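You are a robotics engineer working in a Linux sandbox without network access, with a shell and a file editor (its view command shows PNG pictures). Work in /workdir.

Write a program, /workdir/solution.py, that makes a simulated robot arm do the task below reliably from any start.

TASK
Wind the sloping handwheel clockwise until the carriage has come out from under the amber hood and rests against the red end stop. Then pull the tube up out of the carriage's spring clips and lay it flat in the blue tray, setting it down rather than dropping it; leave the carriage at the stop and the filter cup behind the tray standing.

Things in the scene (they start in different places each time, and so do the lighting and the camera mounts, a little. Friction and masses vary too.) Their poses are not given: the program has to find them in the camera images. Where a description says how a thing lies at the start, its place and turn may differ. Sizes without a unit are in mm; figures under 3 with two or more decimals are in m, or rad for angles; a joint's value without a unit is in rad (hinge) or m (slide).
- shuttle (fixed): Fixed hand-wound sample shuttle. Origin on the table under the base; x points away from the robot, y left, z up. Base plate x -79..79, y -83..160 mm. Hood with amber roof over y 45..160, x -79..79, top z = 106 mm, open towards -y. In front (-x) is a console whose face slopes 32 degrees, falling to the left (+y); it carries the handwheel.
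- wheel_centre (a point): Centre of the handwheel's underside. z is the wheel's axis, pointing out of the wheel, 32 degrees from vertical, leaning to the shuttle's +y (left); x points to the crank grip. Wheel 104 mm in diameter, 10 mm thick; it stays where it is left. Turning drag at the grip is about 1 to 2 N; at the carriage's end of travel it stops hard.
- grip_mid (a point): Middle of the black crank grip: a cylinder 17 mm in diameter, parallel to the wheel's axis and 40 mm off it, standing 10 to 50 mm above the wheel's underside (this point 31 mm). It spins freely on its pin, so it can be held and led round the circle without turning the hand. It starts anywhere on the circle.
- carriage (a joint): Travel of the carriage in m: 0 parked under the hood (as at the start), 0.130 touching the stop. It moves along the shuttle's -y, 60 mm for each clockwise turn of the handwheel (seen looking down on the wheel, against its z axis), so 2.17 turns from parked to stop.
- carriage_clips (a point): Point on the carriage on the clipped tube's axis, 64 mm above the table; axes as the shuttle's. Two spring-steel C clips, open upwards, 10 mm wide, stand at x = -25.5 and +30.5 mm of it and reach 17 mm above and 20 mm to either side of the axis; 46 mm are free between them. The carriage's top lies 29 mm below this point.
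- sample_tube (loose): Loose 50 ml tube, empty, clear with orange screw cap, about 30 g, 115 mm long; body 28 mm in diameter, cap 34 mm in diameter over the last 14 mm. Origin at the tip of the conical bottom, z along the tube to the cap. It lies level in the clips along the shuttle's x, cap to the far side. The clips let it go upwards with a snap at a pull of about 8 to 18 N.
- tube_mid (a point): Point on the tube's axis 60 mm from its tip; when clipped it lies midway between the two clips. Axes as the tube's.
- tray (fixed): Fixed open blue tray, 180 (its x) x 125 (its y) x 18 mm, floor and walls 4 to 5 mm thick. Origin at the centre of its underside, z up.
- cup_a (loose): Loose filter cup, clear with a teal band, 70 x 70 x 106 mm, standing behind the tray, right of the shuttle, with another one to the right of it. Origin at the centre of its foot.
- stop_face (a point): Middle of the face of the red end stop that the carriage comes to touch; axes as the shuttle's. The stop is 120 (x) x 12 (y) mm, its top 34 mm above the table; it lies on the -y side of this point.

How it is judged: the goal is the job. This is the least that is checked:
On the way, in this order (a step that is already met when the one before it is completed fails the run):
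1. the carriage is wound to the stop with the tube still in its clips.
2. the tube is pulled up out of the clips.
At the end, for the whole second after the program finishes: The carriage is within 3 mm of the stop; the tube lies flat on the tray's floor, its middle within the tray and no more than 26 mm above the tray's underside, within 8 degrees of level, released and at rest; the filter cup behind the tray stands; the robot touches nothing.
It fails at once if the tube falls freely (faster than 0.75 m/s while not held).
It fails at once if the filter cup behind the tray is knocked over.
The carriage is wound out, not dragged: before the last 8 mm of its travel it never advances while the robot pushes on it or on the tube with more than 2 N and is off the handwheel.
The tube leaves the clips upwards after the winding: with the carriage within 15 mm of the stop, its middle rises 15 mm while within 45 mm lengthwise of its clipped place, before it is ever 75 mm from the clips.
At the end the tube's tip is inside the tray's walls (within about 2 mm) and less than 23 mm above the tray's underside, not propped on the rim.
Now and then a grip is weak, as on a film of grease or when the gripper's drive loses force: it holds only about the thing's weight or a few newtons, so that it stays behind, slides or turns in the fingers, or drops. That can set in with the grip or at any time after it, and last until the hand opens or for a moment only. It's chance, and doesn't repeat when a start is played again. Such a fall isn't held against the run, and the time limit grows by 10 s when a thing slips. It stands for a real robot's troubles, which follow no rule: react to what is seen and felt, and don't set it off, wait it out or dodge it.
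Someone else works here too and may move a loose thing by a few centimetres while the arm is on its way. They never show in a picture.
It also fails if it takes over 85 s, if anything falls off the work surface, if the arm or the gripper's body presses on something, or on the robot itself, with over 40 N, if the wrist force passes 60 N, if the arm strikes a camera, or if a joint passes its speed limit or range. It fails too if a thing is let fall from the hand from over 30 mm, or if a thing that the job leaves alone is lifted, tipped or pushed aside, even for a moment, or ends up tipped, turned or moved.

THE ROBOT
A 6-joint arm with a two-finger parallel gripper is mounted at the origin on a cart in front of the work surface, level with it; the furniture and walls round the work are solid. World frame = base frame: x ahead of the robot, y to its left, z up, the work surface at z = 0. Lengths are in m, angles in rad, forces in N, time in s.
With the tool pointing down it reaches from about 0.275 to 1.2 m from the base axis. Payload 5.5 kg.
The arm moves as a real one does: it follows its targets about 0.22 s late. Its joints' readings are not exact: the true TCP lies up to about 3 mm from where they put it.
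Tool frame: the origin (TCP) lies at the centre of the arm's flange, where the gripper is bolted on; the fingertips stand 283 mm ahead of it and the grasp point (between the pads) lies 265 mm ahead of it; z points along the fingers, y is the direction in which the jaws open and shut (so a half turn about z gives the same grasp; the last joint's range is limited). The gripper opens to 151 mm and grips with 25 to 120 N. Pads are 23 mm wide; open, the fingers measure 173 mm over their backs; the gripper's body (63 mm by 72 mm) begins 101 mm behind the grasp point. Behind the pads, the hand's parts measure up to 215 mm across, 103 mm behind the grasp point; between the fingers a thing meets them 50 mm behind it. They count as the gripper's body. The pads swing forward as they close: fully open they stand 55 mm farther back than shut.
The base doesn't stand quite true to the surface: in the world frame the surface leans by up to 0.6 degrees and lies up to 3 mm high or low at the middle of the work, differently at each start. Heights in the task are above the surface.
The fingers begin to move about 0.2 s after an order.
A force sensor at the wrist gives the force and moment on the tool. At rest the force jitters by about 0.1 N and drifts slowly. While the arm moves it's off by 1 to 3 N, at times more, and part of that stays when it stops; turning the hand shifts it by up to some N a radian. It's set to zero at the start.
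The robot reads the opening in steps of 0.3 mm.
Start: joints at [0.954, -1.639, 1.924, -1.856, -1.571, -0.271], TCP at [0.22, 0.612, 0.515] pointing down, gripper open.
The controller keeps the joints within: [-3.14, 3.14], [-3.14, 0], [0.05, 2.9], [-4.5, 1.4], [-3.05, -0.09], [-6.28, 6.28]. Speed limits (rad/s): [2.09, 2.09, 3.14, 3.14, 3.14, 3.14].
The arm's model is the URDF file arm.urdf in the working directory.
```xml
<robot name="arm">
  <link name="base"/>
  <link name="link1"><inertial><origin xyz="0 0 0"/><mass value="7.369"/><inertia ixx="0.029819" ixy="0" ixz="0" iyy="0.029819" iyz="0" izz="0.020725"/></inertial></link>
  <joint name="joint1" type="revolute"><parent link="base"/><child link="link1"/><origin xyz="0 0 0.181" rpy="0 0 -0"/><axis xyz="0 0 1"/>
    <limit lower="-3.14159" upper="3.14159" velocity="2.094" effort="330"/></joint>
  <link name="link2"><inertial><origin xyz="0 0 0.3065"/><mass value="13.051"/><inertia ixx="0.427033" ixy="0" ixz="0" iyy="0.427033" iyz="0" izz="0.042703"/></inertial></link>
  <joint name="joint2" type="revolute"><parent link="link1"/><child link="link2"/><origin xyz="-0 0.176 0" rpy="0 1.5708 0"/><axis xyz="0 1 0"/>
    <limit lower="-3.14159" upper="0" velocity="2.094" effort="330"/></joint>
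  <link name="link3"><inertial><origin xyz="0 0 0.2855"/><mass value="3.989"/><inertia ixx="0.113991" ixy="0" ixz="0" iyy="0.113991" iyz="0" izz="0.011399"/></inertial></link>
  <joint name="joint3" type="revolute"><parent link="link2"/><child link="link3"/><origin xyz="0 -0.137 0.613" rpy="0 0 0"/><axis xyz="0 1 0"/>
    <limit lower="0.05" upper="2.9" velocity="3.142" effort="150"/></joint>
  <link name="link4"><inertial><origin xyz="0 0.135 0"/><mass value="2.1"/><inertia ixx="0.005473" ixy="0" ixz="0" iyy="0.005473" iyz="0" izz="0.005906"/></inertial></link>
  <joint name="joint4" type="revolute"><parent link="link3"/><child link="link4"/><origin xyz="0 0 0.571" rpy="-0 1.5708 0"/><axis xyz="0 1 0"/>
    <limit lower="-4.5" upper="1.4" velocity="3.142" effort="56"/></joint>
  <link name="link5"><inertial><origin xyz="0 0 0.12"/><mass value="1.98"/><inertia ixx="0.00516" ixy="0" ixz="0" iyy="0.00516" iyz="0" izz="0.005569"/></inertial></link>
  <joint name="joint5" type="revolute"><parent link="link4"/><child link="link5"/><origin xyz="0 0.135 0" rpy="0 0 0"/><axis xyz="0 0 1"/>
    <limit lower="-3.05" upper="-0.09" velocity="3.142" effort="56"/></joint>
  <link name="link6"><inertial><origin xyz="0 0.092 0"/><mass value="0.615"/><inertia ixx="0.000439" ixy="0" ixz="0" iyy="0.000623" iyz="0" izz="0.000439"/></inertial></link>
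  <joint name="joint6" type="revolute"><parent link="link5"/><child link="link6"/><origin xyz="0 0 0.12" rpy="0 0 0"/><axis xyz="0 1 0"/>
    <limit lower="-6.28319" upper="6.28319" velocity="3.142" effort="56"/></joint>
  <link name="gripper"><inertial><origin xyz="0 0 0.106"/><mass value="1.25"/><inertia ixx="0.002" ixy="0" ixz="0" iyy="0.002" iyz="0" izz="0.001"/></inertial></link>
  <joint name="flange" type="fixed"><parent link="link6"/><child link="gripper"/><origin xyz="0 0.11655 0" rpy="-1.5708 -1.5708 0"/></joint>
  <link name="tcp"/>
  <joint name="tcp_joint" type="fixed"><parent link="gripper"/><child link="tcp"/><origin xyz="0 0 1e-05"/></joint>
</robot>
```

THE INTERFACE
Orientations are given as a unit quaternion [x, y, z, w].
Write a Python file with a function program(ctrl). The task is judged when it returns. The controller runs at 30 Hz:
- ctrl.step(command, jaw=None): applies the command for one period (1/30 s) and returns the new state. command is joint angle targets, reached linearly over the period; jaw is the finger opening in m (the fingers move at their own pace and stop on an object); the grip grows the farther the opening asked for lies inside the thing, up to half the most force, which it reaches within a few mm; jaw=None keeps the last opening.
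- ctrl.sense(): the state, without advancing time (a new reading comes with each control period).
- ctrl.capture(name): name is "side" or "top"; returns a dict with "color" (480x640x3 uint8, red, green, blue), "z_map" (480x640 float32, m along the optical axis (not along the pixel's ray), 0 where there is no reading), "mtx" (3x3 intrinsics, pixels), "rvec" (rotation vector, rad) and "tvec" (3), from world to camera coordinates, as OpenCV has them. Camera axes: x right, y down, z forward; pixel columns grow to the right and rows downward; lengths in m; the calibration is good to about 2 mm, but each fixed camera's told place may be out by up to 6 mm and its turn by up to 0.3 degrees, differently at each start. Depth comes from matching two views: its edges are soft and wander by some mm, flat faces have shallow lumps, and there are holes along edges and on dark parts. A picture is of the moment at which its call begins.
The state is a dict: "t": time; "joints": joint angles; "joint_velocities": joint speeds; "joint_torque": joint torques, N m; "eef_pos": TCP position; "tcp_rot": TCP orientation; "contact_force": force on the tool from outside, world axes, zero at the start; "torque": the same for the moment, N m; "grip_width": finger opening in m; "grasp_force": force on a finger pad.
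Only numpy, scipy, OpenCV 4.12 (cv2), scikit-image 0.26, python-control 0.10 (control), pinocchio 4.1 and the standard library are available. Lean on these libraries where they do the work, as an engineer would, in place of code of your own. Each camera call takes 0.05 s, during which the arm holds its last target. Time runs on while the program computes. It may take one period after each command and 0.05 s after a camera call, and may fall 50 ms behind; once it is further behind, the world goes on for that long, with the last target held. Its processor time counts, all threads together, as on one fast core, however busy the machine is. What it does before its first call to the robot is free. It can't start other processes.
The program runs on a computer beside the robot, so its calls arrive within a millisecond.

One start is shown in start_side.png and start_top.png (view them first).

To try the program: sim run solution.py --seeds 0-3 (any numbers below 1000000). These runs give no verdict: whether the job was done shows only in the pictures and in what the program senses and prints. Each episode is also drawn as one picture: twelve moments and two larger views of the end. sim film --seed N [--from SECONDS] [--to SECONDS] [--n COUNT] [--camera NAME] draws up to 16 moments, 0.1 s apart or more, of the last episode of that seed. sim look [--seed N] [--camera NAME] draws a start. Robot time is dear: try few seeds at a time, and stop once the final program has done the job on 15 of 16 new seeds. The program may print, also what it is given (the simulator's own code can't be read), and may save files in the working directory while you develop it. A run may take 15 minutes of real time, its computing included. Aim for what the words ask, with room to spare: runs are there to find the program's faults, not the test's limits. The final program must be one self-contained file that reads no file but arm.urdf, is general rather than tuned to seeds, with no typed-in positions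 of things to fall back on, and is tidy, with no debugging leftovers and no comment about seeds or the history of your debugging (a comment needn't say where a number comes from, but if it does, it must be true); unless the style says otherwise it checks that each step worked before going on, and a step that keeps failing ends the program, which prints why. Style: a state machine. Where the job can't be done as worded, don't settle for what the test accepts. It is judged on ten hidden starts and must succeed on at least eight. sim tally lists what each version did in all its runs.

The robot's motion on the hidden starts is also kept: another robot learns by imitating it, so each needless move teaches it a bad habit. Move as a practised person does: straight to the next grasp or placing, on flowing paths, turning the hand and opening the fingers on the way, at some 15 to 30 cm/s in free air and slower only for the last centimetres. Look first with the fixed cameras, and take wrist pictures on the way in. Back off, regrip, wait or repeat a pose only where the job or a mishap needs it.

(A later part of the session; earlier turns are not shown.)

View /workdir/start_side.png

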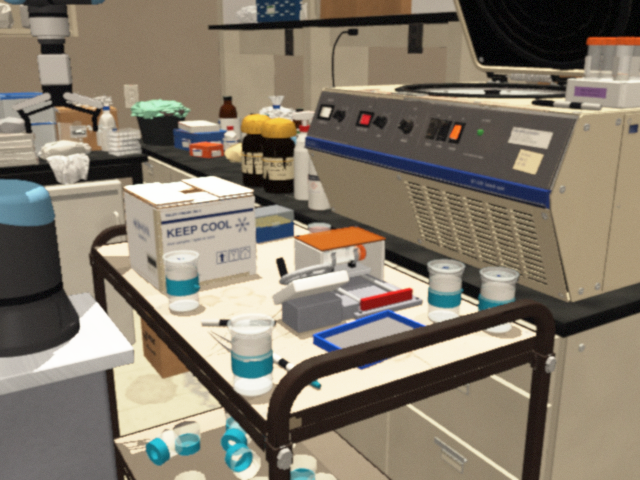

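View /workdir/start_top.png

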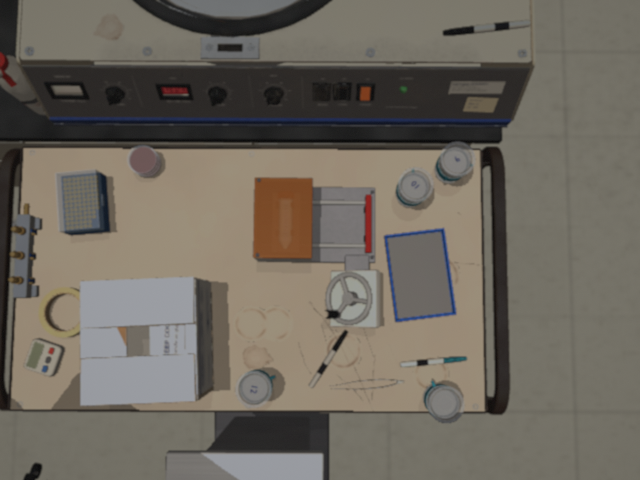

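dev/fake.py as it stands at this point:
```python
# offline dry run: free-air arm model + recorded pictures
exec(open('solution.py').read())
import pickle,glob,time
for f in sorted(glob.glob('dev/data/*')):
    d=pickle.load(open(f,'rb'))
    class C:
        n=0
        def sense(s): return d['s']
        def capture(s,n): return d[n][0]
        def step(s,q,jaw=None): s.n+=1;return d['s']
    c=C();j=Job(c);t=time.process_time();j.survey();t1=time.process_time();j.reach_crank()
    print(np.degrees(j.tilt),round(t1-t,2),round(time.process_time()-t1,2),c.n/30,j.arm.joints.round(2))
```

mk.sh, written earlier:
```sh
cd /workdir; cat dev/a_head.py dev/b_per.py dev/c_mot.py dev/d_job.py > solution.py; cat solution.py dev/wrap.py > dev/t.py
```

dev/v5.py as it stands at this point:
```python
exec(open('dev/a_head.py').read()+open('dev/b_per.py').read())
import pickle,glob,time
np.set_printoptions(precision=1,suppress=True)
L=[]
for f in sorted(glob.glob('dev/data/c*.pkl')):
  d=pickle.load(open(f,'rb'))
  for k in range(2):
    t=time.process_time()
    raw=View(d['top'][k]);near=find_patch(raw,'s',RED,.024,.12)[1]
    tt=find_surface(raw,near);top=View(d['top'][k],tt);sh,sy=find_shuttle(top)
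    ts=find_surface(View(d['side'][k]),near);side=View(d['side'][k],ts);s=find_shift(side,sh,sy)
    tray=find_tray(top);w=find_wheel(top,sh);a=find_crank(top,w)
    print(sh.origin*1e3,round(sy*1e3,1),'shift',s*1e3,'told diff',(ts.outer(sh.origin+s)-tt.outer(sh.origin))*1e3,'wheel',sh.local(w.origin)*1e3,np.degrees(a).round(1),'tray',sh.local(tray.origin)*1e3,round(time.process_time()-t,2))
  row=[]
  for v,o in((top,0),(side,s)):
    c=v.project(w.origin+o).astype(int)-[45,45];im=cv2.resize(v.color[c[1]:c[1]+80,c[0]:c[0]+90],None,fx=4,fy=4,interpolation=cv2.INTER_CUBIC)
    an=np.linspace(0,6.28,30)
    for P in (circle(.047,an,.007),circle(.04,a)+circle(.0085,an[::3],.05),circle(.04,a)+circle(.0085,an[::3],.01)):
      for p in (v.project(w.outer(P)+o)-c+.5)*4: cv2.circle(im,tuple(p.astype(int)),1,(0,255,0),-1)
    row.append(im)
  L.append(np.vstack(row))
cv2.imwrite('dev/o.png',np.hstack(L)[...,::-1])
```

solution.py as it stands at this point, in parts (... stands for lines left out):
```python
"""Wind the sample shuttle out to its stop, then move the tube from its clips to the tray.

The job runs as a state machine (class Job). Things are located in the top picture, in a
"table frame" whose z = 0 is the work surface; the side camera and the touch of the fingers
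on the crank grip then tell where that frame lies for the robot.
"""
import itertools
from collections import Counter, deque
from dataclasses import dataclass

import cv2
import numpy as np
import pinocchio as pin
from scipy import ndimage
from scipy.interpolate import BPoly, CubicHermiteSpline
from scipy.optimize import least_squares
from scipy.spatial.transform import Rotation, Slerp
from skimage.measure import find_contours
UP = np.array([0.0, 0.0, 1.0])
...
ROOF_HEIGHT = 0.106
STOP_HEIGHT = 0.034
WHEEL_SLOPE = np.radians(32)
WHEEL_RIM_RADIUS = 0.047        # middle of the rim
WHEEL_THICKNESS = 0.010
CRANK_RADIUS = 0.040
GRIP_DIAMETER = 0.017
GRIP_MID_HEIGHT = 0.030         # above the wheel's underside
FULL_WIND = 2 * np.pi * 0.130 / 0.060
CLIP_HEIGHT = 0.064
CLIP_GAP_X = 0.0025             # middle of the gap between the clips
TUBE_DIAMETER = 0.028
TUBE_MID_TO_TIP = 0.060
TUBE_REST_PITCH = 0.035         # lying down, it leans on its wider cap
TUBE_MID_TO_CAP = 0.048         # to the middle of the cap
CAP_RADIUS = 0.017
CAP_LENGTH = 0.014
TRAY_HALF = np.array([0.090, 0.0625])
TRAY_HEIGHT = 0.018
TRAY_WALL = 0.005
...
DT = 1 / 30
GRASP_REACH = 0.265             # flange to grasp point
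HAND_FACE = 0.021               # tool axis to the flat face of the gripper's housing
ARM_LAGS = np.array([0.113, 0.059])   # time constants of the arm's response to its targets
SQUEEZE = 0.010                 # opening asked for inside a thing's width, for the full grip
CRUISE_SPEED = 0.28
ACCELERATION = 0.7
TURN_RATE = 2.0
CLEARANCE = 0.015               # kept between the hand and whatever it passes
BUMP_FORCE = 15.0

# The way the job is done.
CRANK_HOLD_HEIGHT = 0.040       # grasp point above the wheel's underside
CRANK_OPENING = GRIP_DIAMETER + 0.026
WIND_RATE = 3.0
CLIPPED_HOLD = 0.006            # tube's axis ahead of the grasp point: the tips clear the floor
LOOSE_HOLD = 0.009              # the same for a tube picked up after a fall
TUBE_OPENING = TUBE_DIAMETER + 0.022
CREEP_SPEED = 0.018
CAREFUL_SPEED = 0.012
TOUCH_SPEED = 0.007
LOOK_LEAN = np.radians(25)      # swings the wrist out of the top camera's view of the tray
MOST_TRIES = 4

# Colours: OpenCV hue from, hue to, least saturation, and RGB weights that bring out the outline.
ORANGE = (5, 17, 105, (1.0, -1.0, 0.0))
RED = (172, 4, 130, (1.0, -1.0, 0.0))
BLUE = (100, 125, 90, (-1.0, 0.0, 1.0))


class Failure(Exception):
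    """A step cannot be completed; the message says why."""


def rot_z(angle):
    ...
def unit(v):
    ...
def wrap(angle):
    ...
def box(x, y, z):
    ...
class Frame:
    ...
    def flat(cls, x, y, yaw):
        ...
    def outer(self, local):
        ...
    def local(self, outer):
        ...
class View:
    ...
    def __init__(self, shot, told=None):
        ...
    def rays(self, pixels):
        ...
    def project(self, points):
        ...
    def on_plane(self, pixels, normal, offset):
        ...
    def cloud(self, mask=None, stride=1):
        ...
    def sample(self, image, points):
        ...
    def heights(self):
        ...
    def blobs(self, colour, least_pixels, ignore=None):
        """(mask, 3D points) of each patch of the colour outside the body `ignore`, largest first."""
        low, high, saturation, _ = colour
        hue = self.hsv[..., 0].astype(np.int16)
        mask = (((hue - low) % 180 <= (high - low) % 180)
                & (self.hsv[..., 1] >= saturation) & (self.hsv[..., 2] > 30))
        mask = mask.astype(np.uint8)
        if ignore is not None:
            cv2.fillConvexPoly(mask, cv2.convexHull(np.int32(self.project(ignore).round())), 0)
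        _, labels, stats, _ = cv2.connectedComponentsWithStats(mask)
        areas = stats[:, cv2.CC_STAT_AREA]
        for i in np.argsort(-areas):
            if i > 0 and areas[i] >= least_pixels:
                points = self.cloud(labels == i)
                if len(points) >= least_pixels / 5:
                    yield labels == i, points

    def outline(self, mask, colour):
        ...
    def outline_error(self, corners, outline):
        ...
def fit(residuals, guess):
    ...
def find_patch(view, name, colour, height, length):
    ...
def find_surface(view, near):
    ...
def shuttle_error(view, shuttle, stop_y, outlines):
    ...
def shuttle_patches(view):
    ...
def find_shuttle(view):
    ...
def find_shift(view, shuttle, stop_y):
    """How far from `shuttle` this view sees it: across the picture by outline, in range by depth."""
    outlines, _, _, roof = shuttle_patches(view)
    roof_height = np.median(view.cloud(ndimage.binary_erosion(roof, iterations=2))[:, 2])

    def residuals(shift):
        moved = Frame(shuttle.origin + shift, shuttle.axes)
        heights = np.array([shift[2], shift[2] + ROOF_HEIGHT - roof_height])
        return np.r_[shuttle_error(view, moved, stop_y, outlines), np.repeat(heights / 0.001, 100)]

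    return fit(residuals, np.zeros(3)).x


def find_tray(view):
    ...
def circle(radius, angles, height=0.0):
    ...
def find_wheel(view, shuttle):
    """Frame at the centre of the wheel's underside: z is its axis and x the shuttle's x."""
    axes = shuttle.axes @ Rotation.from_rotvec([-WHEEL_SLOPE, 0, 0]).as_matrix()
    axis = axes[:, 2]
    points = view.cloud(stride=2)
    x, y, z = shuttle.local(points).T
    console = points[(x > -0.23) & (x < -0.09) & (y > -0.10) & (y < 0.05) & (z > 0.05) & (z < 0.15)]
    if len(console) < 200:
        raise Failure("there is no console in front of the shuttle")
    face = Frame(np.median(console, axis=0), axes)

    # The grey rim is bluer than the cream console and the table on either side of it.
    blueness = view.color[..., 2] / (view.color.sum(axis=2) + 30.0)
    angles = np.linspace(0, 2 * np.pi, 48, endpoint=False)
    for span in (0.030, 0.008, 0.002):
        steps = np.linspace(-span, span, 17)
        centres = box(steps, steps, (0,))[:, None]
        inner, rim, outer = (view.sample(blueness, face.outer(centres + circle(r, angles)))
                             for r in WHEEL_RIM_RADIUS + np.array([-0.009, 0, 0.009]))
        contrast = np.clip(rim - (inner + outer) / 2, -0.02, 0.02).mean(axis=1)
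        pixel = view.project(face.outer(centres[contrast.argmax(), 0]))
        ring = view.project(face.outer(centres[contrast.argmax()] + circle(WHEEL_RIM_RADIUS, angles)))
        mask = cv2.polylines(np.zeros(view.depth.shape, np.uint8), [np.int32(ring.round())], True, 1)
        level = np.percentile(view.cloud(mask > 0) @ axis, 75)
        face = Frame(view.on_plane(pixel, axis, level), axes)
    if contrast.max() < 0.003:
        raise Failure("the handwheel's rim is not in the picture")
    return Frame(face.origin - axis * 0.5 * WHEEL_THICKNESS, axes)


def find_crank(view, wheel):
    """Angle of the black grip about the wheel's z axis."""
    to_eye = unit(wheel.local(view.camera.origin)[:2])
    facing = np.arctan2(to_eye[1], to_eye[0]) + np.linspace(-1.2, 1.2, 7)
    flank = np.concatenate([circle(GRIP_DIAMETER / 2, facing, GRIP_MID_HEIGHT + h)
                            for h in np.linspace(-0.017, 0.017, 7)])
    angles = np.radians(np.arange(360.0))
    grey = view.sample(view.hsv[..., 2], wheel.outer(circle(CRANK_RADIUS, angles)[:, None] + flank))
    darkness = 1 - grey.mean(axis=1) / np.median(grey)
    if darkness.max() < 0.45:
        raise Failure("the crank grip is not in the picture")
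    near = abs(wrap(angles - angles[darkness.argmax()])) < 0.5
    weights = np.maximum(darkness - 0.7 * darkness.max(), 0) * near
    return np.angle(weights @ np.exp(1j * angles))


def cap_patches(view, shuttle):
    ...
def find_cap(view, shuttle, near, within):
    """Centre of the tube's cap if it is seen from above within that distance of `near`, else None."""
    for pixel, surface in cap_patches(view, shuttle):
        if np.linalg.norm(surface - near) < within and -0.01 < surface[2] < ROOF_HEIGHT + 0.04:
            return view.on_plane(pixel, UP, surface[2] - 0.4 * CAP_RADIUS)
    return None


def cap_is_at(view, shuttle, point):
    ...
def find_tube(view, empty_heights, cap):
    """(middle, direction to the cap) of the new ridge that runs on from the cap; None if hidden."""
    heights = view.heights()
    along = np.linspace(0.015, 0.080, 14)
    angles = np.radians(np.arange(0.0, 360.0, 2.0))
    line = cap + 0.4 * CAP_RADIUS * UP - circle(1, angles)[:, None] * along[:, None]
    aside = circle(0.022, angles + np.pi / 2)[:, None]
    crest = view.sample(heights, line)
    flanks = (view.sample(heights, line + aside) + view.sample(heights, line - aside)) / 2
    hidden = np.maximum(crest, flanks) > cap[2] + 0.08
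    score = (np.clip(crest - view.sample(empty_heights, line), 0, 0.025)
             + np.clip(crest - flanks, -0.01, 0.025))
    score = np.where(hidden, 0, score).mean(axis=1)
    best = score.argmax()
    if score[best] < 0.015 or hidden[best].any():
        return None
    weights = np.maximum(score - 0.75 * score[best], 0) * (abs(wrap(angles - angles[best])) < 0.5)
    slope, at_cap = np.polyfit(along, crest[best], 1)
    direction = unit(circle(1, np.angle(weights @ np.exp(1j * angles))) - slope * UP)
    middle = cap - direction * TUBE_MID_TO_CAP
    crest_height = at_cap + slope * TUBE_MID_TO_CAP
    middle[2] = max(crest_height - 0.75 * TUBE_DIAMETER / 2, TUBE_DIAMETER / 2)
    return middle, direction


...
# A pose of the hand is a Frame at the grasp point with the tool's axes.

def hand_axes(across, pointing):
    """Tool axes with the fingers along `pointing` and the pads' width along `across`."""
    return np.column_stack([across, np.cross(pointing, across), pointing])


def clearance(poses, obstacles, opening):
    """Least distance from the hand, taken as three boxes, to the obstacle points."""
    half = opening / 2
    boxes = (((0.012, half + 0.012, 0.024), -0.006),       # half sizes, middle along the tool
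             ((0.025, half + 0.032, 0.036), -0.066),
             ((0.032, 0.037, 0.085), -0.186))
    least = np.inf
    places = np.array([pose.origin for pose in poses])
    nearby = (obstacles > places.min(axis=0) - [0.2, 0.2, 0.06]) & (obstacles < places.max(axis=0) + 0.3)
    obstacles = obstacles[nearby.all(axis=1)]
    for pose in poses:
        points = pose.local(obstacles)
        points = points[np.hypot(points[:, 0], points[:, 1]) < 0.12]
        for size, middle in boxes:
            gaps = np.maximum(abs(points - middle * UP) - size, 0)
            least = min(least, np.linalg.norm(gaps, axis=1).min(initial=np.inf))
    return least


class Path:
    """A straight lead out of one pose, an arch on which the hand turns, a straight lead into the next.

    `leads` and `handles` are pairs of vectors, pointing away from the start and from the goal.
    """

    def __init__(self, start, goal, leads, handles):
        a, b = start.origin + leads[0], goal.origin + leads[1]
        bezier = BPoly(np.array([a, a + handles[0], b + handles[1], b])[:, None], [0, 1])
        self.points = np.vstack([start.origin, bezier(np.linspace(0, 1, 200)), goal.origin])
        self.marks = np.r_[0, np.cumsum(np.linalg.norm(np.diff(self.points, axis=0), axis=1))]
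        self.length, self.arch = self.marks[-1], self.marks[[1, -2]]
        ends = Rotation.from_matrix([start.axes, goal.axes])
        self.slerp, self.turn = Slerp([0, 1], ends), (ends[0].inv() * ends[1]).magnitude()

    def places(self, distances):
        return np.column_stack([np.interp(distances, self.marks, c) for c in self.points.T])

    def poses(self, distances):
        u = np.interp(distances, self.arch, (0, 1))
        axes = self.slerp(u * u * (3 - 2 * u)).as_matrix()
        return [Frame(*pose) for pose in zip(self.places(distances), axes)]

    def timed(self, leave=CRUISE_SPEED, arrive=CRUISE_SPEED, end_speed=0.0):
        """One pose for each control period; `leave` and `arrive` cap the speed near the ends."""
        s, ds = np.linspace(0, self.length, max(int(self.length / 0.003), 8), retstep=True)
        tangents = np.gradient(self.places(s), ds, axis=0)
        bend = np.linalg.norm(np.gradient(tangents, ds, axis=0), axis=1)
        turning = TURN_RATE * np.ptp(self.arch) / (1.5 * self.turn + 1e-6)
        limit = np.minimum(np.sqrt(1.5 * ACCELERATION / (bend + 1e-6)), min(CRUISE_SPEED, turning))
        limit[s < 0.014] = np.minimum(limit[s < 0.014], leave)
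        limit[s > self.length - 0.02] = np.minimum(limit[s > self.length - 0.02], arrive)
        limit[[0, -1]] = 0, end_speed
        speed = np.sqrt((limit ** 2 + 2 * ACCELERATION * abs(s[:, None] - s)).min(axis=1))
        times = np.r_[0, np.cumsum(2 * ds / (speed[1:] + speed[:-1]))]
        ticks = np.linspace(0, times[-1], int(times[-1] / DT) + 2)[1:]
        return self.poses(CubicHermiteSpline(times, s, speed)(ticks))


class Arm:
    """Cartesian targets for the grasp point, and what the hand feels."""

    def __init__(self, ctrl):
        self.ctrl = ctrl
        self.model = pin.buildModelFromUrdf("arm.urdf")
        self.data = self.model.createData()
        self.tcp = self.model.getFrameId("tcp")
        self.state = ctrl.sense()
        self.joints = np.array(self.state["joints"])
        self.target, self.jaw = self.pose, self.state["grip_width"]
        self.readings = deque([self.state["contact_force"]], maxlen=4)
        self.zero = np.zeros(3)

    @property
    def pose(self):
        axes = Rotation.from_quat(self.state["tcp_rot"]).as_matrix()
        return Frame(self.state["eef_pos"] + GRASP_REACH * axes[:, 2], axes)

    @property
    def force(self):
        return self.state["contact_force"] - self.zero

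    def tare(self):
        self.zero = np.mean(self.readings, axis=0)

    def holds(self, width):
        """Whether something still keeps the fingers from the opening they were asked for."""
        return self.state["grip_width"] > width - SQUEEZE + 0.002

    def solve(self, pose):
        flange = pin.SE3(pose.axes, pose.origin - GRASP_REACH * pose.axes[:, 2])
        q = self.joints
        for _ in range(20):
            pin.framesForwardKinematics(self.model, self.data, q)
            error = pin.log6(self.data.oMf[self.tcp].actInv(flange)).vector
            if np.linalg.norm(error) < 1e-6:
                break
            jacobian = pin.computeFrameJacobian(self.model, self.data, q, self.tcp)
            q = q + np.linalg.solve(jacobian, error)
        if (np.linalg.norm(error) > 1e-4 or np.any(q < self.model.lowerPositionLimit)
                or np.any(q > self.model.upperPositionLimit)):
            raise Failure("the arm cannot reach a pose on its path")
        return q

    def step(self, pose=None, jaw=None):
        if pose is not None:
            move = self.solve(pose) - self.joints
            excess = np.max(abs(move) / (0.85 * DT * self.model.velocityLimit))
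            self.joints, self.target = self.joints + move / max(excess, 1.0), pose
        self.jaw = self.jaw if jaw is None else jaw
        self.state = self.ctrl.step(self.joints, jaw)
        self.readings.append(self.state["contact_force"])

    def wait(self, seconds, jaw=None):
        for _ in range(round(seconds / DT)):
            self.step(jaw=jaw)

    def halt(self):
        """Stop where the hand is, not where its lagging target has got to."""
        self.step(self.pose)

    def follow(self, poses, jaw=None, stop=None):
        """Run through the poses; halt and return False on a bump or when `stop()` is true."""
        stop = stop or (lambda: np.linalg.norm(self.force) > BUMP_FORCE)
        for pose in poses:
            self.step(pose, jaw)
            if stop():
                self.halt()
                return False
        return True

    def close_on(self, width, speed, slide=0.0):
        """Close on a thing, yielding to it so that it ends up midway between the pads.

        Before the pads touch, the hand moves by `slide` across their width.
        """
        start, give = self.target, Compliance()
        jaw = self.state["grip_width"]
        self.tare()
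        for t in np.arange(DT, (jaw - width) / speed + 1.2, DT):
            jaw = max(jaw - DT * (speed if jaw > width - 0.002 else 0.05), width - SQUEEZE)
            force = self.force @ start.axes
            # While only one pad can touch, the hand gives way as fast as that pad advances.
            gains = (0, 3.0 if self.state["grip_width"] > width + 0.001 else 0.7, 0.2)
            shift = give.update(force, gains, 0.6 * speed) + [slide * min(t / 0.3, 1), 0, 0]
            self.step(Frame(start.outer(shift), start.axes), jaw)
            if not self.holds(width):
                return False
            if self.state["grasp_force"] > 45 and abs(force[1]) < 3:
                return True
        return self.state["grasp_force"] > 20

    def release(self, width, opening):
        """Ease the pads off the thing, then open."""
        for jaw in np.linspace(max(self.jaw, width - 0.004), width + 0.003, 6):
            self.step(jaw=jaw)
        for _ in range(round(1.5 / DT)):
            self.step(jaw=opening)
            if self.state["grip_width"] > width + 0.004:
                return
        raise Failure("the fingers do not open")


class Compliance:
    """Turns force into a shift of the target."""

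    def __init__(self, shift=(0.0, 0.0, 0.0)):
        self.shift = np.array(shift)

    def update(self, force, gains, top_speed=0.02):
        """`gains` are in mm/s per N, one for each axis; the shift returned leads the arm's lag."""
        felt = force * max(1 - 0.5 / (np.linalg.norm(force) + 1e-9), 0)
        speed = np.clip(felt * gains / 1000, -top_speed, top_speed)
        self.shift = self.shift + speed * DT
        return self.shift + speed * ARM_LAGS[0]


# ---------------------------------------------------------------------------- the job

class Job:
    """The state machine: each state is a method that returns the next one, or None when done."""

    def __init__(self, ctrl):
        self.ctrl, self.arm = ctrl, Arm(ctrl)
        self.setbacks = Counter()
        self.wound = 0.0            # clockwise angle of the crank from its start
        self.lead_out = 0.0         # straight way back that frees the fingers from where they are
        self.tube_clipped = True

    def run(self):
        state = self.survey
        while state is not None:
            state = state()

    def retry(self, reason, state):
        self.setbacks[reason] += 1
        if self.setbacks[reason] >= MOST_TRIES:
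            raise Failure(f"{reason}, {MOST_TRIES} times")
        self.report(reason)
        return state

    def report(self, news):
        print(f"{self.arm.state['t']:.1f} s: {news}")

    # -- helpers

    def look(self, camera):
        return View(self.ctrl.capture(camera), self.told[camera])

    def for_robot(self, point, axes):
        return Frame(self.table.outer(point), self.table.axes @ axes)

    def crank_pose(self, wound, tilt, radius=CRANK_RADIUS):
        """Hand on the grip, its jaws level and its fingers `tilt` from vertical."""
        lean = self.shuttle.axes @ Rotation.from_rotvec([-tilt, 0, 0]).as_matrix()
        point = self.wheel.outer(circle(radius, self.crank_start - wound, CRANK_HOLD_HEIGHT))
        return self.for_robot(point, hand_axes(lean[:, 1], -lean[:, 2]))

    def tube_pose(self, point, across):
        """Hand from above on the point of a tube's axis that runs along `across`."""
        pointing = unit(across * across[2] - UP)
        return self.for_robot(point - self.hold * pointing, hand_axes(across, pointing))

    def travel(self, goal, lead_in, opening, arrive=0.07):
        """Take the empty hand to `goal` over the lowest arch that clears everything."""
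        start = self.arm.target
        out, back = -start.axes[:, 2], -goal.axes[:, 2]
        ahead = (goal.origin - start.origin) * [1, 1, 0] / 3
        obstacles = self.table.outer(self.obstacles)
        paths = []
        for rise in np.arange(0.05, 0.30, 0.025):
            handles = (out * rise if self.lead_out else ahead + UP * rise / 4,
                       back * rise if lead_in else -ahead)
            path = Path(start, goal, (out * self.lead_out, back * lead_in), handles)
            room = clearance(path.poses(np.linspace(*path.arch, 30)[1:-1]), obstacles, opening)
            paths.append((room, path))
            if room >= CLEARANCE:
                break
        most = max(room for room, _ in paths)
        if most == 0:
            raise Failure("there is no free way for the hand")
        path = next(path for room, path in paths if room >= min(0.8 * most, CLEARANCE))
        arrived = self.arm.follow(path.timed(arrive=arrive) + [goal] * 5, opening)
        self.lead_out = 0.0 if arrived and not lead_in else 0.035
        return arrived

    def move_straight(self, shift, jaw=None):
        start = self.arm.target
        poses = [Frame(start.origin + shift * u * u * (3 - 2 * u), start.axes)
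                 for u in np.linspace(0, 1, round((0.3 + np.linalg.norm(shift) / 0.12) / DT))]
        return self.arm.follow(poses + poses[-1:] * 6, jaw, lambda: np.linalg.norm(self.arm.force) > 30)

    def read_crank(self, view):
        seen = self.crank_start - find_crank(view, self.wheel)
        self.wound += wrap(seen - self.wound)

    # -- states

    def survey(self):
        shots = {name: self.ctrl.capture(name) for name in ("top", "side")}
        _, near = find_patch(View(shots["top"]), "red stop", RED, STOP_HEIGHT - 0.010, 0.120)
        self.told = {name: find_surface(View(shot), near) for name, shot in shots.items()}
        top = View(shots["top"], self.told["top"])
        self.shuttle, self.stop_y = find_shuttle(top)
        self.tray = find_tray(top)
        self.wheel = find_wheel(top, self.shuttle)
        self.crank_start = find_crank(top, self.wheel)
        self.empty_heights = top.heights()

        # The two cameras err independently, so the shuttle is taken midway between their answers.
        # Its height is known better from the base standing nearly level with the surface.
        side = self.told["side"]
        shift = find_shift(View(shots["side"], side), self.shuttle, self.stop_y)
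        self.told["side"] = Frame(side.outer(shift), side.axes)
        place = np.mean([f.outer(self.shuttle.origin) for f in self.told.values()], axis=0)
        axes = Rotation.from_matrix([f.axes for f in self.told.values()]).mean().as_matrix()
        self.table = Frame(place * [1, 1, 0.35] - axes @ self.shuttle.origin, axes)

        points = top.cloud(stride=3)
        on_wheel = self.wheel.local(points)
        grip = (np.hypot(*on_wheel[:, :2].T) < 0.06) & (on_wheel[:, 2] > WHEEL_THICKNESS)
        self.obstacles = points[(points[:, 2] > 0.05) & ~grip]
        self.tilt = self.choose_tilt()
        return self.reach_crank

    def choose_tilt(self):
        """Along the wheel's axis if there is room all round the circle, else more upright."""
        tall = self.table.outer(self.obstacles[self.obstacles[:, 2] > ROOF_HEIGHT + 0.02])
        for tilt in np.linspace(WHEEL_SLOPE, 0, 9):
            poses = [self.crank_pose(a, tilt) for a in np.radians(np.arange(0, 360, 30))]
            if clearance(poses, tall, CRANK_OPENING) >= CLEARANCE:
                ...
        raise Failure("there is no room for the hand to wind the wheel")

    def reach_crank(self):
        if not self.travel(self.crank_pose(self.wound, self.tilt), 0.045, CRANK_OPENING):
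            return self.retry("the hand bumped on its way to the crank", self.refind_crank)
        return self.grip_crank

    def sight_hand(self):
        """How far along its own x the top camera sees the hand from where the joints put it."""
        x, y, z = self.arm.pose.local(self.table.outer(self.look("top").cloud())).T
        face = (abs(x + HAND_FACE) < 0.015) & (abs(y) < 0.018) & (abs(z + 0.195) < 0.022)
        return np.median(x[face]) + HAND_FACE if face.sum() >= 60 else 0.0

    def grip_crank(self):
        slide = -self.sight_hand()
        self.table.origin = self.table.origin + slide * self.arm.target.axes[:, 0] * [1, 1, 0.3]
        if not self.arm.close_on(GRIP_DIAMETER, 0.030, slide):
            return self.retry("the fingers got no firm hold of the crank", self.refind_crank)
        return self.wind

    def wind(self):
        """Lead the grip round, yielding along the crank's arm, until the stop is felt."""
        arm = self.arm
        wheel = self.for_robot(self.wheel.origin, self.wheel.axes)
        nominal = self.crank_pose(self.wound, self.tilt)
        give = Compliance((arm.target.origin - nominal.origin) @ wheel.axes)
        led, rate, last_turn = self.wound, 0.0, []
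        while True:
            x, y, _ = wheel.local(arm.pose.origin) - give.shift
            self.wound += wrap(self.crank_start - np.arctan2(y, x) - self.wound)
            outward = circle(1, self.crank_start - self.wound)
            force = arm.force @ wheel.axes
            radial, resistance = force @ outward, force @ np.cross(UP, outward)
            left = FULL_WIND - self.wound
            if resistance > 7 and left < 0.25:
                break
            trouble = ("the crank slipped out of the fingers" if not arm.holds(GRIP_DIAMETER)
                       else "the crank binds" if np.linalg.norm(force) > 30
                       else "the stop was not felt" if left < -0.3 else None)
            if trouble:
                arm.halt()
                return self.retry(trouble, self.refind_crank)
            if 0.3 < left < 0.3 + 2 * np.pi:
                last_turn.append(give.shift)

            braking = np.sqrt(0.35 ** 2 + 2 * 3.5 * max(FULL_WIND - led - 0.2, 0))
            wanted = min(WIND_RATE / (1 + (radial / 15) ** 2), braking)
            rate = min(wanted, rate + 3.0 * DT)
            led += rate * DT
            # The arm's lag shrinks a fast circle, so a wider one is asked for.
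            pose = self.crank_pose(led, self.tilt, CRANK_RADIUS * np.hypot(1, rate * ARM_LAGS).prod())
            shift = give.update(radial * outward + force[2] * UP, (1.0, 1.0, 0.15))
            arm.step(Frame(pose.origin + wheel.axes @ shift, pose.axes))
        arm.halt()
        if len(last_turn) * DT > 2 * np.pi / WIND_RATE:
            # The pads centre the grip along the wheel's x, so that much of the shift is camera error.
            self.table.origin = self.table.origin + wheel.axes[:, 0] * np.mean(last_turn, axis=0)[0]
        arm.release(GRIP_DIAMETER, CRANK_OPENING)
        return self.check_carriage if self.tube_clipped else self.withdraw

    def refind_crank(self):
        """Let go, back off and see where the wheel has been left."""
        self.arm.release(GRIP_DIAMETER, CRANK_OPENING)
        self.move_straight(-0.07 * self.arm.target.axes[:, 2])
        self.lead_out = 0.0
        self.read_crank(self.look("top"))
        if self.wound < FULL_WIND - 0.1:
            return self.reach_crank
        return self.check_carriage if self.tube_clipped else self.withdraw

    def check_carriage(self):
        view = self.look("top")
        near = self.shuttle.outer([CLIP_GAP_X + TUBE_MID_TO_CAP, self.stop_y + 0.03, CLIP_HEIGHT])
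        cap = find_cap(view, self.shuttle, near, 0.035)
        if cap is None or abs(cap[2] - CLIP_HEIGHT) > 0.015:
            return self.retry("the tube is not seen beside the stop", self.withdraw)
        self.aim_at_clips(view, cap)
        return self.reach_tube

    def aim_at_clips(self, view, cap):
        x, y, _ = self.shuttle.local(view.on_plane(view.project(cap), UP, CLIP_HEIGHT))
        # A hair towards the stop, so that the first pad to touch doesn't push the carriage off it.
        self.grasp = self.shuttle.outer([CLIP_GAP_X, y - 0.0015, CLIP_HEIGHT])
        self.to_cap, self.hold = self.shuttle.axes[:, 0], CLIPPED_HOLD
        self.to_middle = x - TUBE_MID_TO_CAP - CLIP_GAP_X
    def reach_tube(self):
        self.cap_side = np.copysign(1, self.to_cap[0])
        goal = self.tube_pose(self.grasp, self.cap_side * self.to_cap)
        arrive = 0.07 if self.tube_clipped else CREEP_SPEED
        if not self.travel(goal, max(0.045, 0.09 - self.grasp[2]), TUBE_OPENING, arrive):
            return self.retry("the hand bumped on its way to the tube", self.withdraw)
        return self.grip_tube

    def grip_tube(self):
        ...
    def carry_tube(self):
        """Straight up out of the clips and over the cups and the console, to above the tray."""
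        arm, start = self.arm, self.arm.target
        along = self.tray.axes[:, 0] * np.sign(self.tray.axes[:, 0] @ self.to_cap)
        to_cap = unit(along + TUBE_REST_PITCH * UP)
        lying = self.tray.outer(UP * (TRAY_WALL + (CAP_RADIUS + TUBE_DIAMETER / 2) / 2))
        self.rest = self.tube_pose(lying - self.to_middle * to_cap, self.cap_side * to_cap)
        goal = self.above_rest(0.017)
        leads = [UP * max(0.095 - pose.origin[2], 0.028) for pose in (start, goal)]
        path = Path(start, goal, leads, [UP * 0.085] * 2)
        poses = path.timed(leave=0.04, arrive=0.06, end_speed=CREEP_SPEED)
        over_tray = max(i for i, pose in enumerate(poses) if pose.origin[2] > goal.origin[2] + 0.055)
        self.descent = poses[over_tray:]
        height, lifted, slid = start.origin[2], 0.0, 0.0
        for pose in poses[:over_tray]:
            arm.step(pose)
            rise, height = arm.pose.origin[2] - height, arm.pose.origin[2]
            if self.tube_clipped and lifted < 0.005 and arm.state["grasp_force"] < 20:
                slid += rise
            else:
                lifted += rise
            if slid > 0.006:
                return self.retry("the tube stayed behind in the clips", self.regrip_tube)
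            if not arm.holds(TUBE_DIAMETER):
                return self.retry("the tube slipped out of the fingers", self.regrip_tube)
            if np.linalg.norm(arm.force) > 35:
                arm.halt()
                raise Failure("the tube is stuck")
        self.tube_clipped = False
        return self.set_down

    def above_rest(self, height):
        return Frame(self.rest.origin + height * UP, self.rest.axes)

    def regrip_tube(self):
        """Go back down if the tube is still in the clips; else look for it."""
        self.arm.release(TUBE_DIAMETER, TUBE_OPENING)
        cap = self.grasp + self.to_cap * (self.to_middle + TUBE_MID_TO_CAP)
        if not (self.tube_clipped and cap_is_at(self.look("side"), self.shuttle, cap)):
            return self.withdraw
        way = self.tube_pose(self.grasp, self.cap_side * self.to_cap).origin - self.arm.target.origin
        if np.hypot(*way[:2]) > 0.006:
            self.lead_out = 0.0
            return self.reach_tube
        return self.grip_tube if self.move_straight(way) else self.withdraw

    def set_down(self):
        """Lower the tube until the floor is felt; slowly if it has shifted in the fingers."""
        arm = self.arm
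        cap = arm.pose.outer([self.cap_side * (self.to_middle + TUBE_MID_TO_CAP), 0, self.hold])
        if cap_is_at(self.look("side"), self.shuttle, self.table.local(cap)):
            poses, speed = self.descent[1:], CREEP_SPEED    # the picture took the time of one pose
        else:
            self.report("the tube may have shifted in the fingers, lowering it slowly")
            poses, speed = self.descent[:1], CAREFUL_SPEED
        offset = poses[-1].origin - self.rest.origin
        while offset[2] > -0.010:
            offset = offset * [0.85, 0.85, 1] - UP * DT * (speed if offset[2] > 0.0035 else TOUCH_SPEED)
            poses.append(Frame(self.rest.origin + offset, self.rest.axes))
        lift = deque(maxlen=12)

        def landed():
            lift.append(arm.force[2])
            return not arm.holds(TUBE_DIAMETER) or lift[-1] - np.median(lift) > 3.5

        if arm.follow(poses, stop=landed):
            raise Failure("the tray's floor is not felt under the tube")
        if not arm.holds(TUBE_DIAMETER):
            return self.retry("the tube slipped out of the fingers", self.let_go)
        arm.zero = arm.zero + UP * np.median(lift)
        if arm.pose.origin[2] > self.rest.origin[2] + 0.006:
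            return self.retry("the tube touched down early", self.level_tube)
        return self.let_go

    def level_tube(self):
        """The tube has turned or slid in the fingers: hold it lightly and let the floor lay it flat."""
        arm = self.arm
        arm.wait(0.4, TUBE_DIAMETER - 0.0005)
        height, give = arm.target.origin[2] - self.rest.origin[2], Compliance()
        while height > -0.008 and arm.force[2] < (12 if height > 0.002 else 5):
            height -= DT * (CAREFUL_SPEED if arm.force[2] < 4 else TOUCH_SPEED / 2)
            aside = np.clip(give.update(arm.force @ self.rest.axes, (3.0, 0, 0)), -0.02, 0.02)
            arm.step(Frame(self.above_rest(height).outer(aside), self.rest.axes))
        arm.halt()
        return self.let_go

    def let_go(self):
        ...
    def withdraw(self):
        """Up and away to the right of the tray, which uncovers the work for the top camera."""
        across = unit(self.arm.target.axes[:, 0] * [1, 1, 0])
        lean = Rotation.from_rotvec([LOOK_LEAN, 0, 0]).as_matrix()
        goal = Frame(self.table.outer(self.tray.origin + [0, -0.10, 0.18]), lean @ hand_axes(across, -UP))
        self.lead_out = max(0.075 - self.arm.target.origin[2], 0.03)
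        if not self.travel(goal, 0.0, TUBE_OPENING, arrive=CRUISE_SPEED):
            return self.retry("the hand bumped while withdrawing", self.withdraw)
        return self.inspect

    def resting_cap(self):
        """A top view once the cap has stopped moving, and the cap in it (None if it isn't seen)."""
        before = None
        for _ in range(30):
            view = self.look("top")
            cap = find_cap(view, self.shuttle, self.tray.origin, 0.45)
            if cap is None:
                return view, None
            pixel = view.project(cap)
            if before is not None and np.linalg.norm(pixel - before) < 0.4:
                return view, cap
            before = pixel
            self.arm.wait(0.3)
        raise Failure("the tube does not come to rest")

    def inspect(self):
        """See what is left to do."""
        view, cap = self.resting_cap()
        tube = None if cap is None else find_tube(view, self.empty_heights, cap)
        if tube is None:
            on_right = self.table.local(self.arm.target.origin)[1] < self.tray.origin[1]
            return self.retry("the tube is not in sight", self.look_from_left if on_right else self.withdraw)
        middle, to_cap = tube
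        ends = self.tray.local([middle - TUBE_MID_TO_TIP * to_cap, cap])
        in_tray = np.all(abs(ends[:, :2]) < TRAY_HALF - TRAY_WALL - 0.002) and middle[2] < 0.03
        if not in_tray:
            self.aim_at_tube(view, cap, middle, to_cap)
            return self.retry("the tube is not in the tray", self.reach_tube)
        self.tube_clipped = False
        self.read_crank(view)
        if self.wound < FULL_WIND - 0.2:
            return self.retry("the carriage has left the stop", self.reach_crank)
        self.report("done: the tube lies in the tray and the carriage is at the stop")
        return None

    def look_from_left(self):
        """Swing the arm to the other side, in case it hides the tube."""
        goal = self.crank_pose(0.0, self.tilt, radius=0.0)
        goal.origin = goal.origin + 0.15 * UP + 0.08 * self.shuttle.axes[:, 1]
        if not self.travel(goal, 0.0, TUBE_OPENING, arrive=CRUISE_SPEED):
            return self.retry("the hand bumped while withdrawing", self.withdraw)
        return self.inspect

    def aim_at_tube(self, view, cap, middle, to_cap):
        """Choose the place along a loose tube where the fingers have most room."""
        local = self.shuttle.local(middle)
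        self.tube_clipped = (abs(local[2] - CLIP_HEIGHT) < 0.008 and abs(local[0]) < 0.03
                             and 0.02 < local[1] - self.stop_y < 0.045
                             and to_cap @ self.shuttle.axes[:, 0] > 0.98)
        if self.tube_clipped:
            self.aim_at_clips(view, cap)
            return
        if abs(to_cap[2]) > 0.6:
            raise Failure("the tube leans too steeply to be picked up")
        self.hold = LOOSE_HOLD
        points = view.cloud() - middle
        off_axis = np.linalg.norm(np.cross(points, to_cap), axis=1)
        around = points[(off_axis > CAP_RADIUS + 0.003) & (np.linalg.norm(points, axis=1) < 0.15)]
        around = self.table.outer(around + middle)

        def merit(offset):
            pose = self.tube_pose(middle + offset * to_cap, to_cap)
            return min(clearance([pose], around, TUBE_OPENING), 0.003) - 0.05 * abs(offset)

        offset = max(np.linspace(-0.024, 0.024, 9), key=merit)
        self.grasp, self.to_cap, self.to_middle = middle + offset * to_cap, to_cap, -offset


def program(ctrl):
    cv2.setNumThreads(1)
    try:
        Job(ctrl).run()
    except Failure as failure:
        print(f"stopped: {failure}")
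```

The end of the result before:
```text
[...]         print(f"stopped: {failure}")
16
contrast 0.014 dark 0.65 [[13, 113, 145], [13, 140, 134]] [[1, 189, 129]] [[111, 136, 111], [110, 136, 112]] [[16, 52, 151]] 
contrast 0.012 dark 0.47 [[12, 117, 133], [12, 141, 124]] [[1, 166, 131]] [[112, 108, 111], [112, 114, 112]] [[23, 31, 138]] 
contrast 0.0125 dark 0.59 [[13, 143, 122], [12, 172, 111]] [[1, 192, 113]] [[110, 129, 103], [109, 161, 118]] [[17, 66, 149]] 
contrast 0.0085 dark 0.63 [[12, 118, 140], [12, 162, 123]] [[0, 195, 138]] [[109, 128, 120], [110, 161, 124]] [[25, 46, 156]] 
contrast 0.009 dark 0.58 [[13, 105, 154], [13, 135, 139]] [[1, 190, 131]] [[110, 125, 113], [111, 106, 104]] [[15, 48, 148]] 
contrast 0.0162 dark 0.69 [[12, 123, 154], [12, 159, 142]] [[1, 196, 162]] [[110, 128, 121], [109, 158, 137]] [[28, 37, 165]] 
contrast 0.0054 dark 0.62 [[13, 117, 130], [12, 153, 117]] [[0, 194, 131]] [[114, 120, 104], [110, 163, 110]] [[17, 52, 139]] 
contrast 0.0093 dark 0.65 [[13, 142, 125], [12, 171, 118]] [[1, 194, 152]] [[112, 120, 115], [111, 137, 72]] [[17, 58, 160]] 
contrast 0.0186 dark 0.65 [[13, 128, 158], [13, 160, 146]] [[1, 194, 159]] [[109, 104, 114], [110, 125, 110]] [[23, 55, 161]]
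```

```bash
cd /workdir; python3 - <<'E'
exec(open('dev/ed.py').read())
sub('dev/a_head.py',[("(100, 125, 90,","(100, 125, 70,"),("(5, 17, 105,","(5, 17, 100,"),
('''the side camera and the touch of the fingers
on the crank grip then tell where that frame lies for the robot.''','''where that frame lies for the robot is
taken from both cameras, then corrected by a sight of the hand and by the feel of the crank.'''),
("WIND_RATE = 3.0\n","WIND_RATE = 3.0                 # rad/s\nWIND_END_RATE = 0.35            # rad/s, feeling for the stop\n"),
("CREEP_SPEED = 0.018\nCAREFUL_SPEED = 0.012\nTOUCH_SPEED = 0.007\n","CREEP_SPEED = 0.018             # last centimetres down to the tray\nCAREFUL_SPEED = 0.012           # the same when the tube may touch early\nTOUCH_SPEED = 0.007             # last millimetres\n"),
("# Colours: OpenCV hue from, hue to, least saturation, and RGB weights that bring out the outline.","# Colours: OpenCV hue from, hue to, least saturation, RGB weights that bring out the outline.")])
sub('dev/b_per.py',[("darkness.max() < 0.45","darkness.max() < 0.25"),("contrast.max() < 0.003","contrast.max() < 0.002"),
('"""(mask, 3D points) of each patch of the colour outside the body `ignore`, largest first."""','"""(mask, 3D points) of each patch of a colour off the body `ignore`, largest first."""'),
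('"""How far from `shuttle` this view sees it: across the picture by outline, in range by depth."""','"""How far from `shuttle` this view sees it: sideways by outline, in range by depth."""'),
('''    console = points[(x > -0.23) & (x < -0.09) & (y > -0.10) & (y < 0.05) & (z > 0.05) & (z < 0.15)]''','''    in_front = (x > -0.23) & (x < -0.09) & (y > -0.10) & (y < 0.05)
    console = points[in_front & (z > 0.05) & (z < 0.15)]'''),
('''        pixel = view.project(face.outer(centres[contrast.argmax(), 0]))
        ring = view.project(face.outer(centres[contrast.argmax()] + circle(WHEEL_RIM_RADIUS, angles)))
        mask = cv2.polylines(np.zeros(view.depth.shape, np.uint8), [np.int32(ring.round())], True, 1)
''','''        centre = centres[contrast.argmax(), 0]
        ring = view.project(face.outer(centre + circle(WHEEL_RIM_RADIUS, angles))).round()
        mask = cv2.polylines(np.zeros(view.depth.shape, np.uint8), [np.int32(ring)], True, 1)
'''),("view.on_plane(pixel, axis, level)","view.on_plane(view.project(face.outer(centre)), axis, level)"),
('''    grey = view.sample(view.hsv[..., 2], wheel.outer(circle(CRANK_RADIUS, angles)[:, None] + flank))''','''    grips = wheel.outer(circle(CRANK_RADIUS, angles)[:, None] + flank)
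    grey = view.sample(view.hsv[..., 2], grips)'''),
('"""Centre of the tube\'s cap if it is seen from above within that distance of `near`, else None."""','"""Centre of the cap if it is seen from above within that distance of `near`, else None."""'),
('"""(middle, direction to the cap) of the new ridge that runs on from the cap; None if hidden."""','"""(middle, direction to the cap) of the new ridge running on from the cap; None if hidden."""')])
between('dev/c_mot.py','def clearance','class Path','''def hand_gaps(pose, points, opening):
    """Distance from the hand, taken as three boxes, to each of the points."""
    boxes = (((0.012, opening / 2 + 0.012, 0.024), -0.006),     # half sizes, middle along the tool
             ((0.025, opening / 2 + 0.032, 0.036), -0.066),
             ((0.032, 0.037, 0.085), -0.186))
    local = pose.local(points)
    return np.min([np.linalg.norm(np.maximum(abs(local - middle * UP) - size, 0), axis=1)
                   for size, middle in boxes], axis=0)


def clearance(poses, obstacles, opening):
    """Least gap between the hand, in any of the poses, and the obstacle points."""
    least = np.inf
    for pose in poses:
        near = obstacles[obstacles[:, 2] > pose.origin[2] - 0.07]
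        near = near[np.hypot(*pose.local(near)[:, :2].T) < 0.10]
        least = hand_gaps(pose, near, opening).min(initial=least)
    return least


''')
sub('dev/c_mot.py',[('''    """A straight lead out of one pose, an arch on which the hand turns, a straight lead into the next.
''','''    """A straight lead out of one pose, an arch on which the hand turns, and a straight lead in.
''')])

f='dev/d_job.py';s=open(f).read()
import re
def take(name):
    global s
    m=re.search(r'    def %s\(.*?(?=\n    def |\n    # -- |\n\ndef program)'%name,s,re.S);s=s[:m.start()]+s[m.end()+1:];return m.group(0).rstrip('\n')+'\n\n'
moved=''.join(take(n) for n in('choose_tilt','sight_hand','above_rest','resting_cap','aim_at_clips','aim_at_tube'))
s=s.replace('    # -- states\n','''    def locate_table(self, side_shot):
        """The table frame in the robot's world, from what both cameras make of the shuttle."""
        side = self.told["side"]
        try:
            shift = find_shift(View(side_shot, side), self.shuttle, self.stop_y)
            self.told["side"] = Frame(side.outer(shift), side.axes)
        except Failure as failure:
            self.report(f"going by the top camera alone: from the side {failure}")
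        # The cameras err independently, so their answers are averaged. The height is known better
        # from the base standing nearly level with the surface.
        place = np.mean([f.outer(self.shuttle.origin) for f in self.told.values()], axis=0)
        axes = Rotation.from_matrix([f.axes for f in self.told.values()]).mean().as_matrix()
        return Frame(place * [1, 1, 0.35] - axes @ self.shuttle.origin, axes)

'''+moved+'    # -- states\n')
s=re.sub(r'\n+def program','\n\n\ndef program',s)
open(f,'w').write(s)
between(f,'\n        # The two cameras err','        points = top.cloud(stride=3)','        self.table = self.locate_table(shots["side"])\n\n')
between(f,'        self.hold = LOOSE_HOLD','    # -- states','''        self.hold = LOOSE_HOLD
        points = view.cloud() - middle
        off_axis = np.linalg.norm(np.cross(points, to_cap), axis=1)
        around = points[(off_axis > CAP_RADIUS + 0.003) & (np.linalg.norm(points, axis=1) < 0.15)]

        def in_the_way(offset):
            pose = self.tube_pose(middle + offset * to_cap, to_cap)
            return around[hand_gaps(pose, self.table.outer(around + middle), TUBE_OPENING) == 0]

        offset = min(np.linspace(-0.028, 0.028, 9), key=lambda o: len(in_the_way(o)) + 500 * abs(o))
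        if np.sum(in_the_way(offset)[:, 2] > 0.025) > 40:
            raise Failure("the tube lies where the hand has no room to pick it up")
        self.grasp, self.to_cap, self.to_middle = middle + offset * to_cap, to_cap, -offset

''')
sub(f,[('''        self.tube_clipped = True

''','''        self.tube_clipped = True
        # From the survey, in the table frame, which `table` places in the robot's world.
        self.told = self.table = self.shuttle = self.stop_y = self.tray = self.wheel = None
        self.crank_start = self.tilt = self.obstacles = self.empty_heights = None
        # The hold on the tube: the point of its axis to take, the direction to its cap, how far
        # along that its middle lies, the axis's depth in the fingers, the cap's side of the hand.
        self.grasp = self.to_cap = self.to_middle = self.hold = self.cap_side = None
        # The hand's pose with the tube lying in the tray, and the way down to it.
        self.rest = self.descent = None

'''),
('''    def move_straight(self, shift, jaw=None):''','''    def move_straight(self, shift):'''),
('''        return self.arm.follow(poses + poses[-1:] * 6, jaw, lambda: np.linalg.norm(self.arm.force) > 30)''','''        return self.arm.follow(poses + poses[-1:] * 6)'''),
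('''        self.move_straight(-0.07 * self.arm.target.axes[:, 2])
''','''        if not self.move_straight(-0.07 * self.arm.target.axes[:, 2]):
            return self.retry("the hand bumped while backing off the crank", self.refind_crank)
'''),
("np.sqrt(0.35 ** 2 +","np.sqrt(WIND_END_RATE ** 2 +"),
('''            pose = self.crank_pose(led, self.tilt, CRANK_RADIUS * np.hypot(1, rate * ARM_LAGS).prod())''','''            radius = CRANK_RADIUS * np.hypot(1, rate * ARM_LAGS).prod()
            pose = self.crank_pose(led, self.tilt, radius)'''),
('''            # The pads centre the grip along the wheel's x, so that much of the shift is camera error.
            self.table.origin = self.table.origin + wheel.axes[:, 0] * np.mean(last_turn, axis=0)[0]''','''            # The pads centre the grip along the wheel's x: that part of the shift is camera error.
            self.table.origin += wheel.axes[:, 0] * np.mean(last_turn, axis=0)[0]'''),
("self.table.origin = self.table.origin + slide","self.table.origin += slide"),
('''        over_tray = max(i for i, pose in enumerate(poses) if pose.origin[2] > goal.origin[2] + 0.055)''','''        over_tray = max(i for i, p in enumerate(poses) if p.origin[2] > goal.origin[2] + 0.055)'''),
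('''        way = self.tube_pose(self.grasp, self.cap_side * self.to_cap).origin - self.arm.target.origin''','''        goal = self.tube_pose(self.grasp, self.cap_side * self.to_cap)
        way = goal.origin - self.arm.target.origin'''),
('''            offset = offset * [0.85, 0.85, 1] - UP * DT * (speed if offset[2] > 0.0035 else TOUCH_SPEED)''','''            drop = DT * (speed if offset[2] > 0.0035 else TOUCH_SPEED)
            offset = offset * [0.85, 0.85, 1] - drop * UP'''),
('"""The tube has turned or slid in the fingers: hold it lightly and let the floor lay it flat."""','"""The tube has turned or slid in the fingers: hold it lightly so the floor lays it flat."""'),
('''        goal = Frame(self.table.outer(self.tray.origin + [0, -0.10, 0.18]), lean @ hand_axes(across, -UP))''','''        beside_tray = self.table.outer(self.tray.origin + [0, -0.10, 0.18])
        goal = Frame(beside_tray, lean @ hand_axes(across, -UP))'''),
('''            return self.retry("the tube is not in sight", self.look_from_left if on_right else self.withdraw)''','''            other_side = self.look_from_left if on_right else self.withdraw
            return self.retry("the tube is not in sight", other_side)'''),
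('''        self.report("done: the tube lies in the tray and the carriage is at the stop")''','''        off_centre = 1000 * np.linalg.norm(self.tray.local(middle)[:2])
        self.report(f"done: the tube lies {off_centre:.0f} mm from the tray's centre, "
                    f"the carriage reads {130 * self.wound / FULL_WIND:.1f} of 130 mm")'''),
("        return self.grip_tube if self.move_straight(way) else self.withdraw\n","        if not self.move_straight(way):\n            return self.retry(\"the hand bumped on its way to the tube\", self.withdraw)\n        return self.grip_tube\n"),
("self.arm.release(GRIP_DIAMETER, CRANK_OPENING)\n        if not self.move","self.arm.release(GRIP_DIAMETER, CRANK_OPENING)\n        if not self.move"),
])
# on a failed side fit the side frame must not enter the average
sub(f,[('''        side = self.told["side"]
        try:''','''        side, answers = self.told["side"], [self.told["top"]]
        try:'''),('''Frame(side.outer(shift), side.axes)
        except''','''Frame(side.outer(shift), side.axes)
            answers.append(self.told["side"])
        except'''),("for f in self.told.values()]","for f in answers]")])
sub('dev/c_mot.py',[('''        stop = stop or (lambda: np.linalg.norm(self.force) > BUMP_FORCE)
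''','''        before = np.linalg.norm(self.force)
        stop = stop or (lambda: np.linalg.norm(self.force) > before + BUMP_FORCE)
''')])
sub('dev/a_head.py',[("BUMP_FORCE = 15.0","BUMP_FORCE = 13.0")])
E
sh dev/mk.sh; awk 'length>100{print FILENAME": "FNR}' solution.py; python3 -m pyflakes solution.py 2>&1 | head; OMP_NUM_THREADS=1 python3 dev/fake.py; cat dev/t.py dev/hB.py > dev/tB.py; echo "OFF=[0,-.075,.014];YAW=1.2" >> dev/tB.py;  sim run dev/tB.py --seeds 9
```

```text
28.0 2.04 0.09 3.6 [-0.09 -1.61  2.25 -2.18 -2.05 -1.48]
32.0 1.61 0.06 3.8666666666666667 [-0.37 -1.79  2.51 -2.55 -2.08 -2.04]
20.0 2.27 0.05 3.533333333333333 [-0.19 -1.75  2.33 -2.28 -1.89 -1.96]
12.000000000000002 0.22 0.04 3.533333333333333 [-0.36 -1.91  2.36 -2.05 -1.77 -1.73]
32.0 0.89 0.04 3.9 [-0.26 -1.64  2.28 -2.25 -2.13 -1.68]
24.000000000000004 0.19 0.11 3.5 [-0.1  -1.76  2.38 -2.2  -1.98 -1.59]
seed 9: ran (40.31 s, 1.57 s of it while the program computed)
  peaks (forces smoothed over 0.04 s; joint_speed as a share of its limit): {'wrist_N': 12.57, 'joint_speed': 0.64}; upsets: ['cup_a was moved 22 mm at 14.4 s']
  printed:
    key 6181 tilt 32.0 wheel [-154.   -27.6   85.9] side-top [-13.6   2.5  -6.1] z [2.3, -3.8]
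    slide [ 0.  -2.9  0.5]
    corr [-0.5 -0.   0. ] left -0.06
    tube give [ 0.  -0.4  0.3] w 0.024458999999999998 to_mid 1.8 y 30.8
    18.1 s: the tube may have shifted in the fingers, lowering it slowly
    touch -1.5
    27.0 s: the tube is not in the tray
    tube [ 42.6 -93.   41. ] [0.3, 0.8, -0.51] carriage short mm -0.6
    tube give [-0.1  0.1  0.1] w 0.02104 to_mid -0.0 y -207.7
    32.8 s: the tube may have shifted in the fingers, lowering it slowly
    36.7 s: the tube slipped out of the fingers
    touch 30.1
    38.7 s: done: the tube lies 4 mm from the tray's centre, the carriage reads 130.1 of 130 mm
    tube [ 1.7  3.4 23.7] [1.0, -0.06, 0.06] carriage short mm -0.1
    survey 0.0/0N | reach_crank 4.6/2N | grip_crank 6.0/11N | wind 12.7/14N | check_carriage 12.7/0N | reach_tube 15.1/3N | grip_tube 16.5/9N | carry_tube 18.1/13N | set_down 25.0/7N | let_go 25.4/8N | withdraw 26.5/3N | inspect 27.0/1N | reach_tube 29.7/4N | grip_tube 31.2/6N | carry_tube 32.8/5N | set_down 36.7/7N | let_go 37.1/7N | withdraw 38.4/3N | inspect 38.7/2N | weak []
seed 9 drawn, picture: /workdir/pics/film_21_9.png
1 run
```

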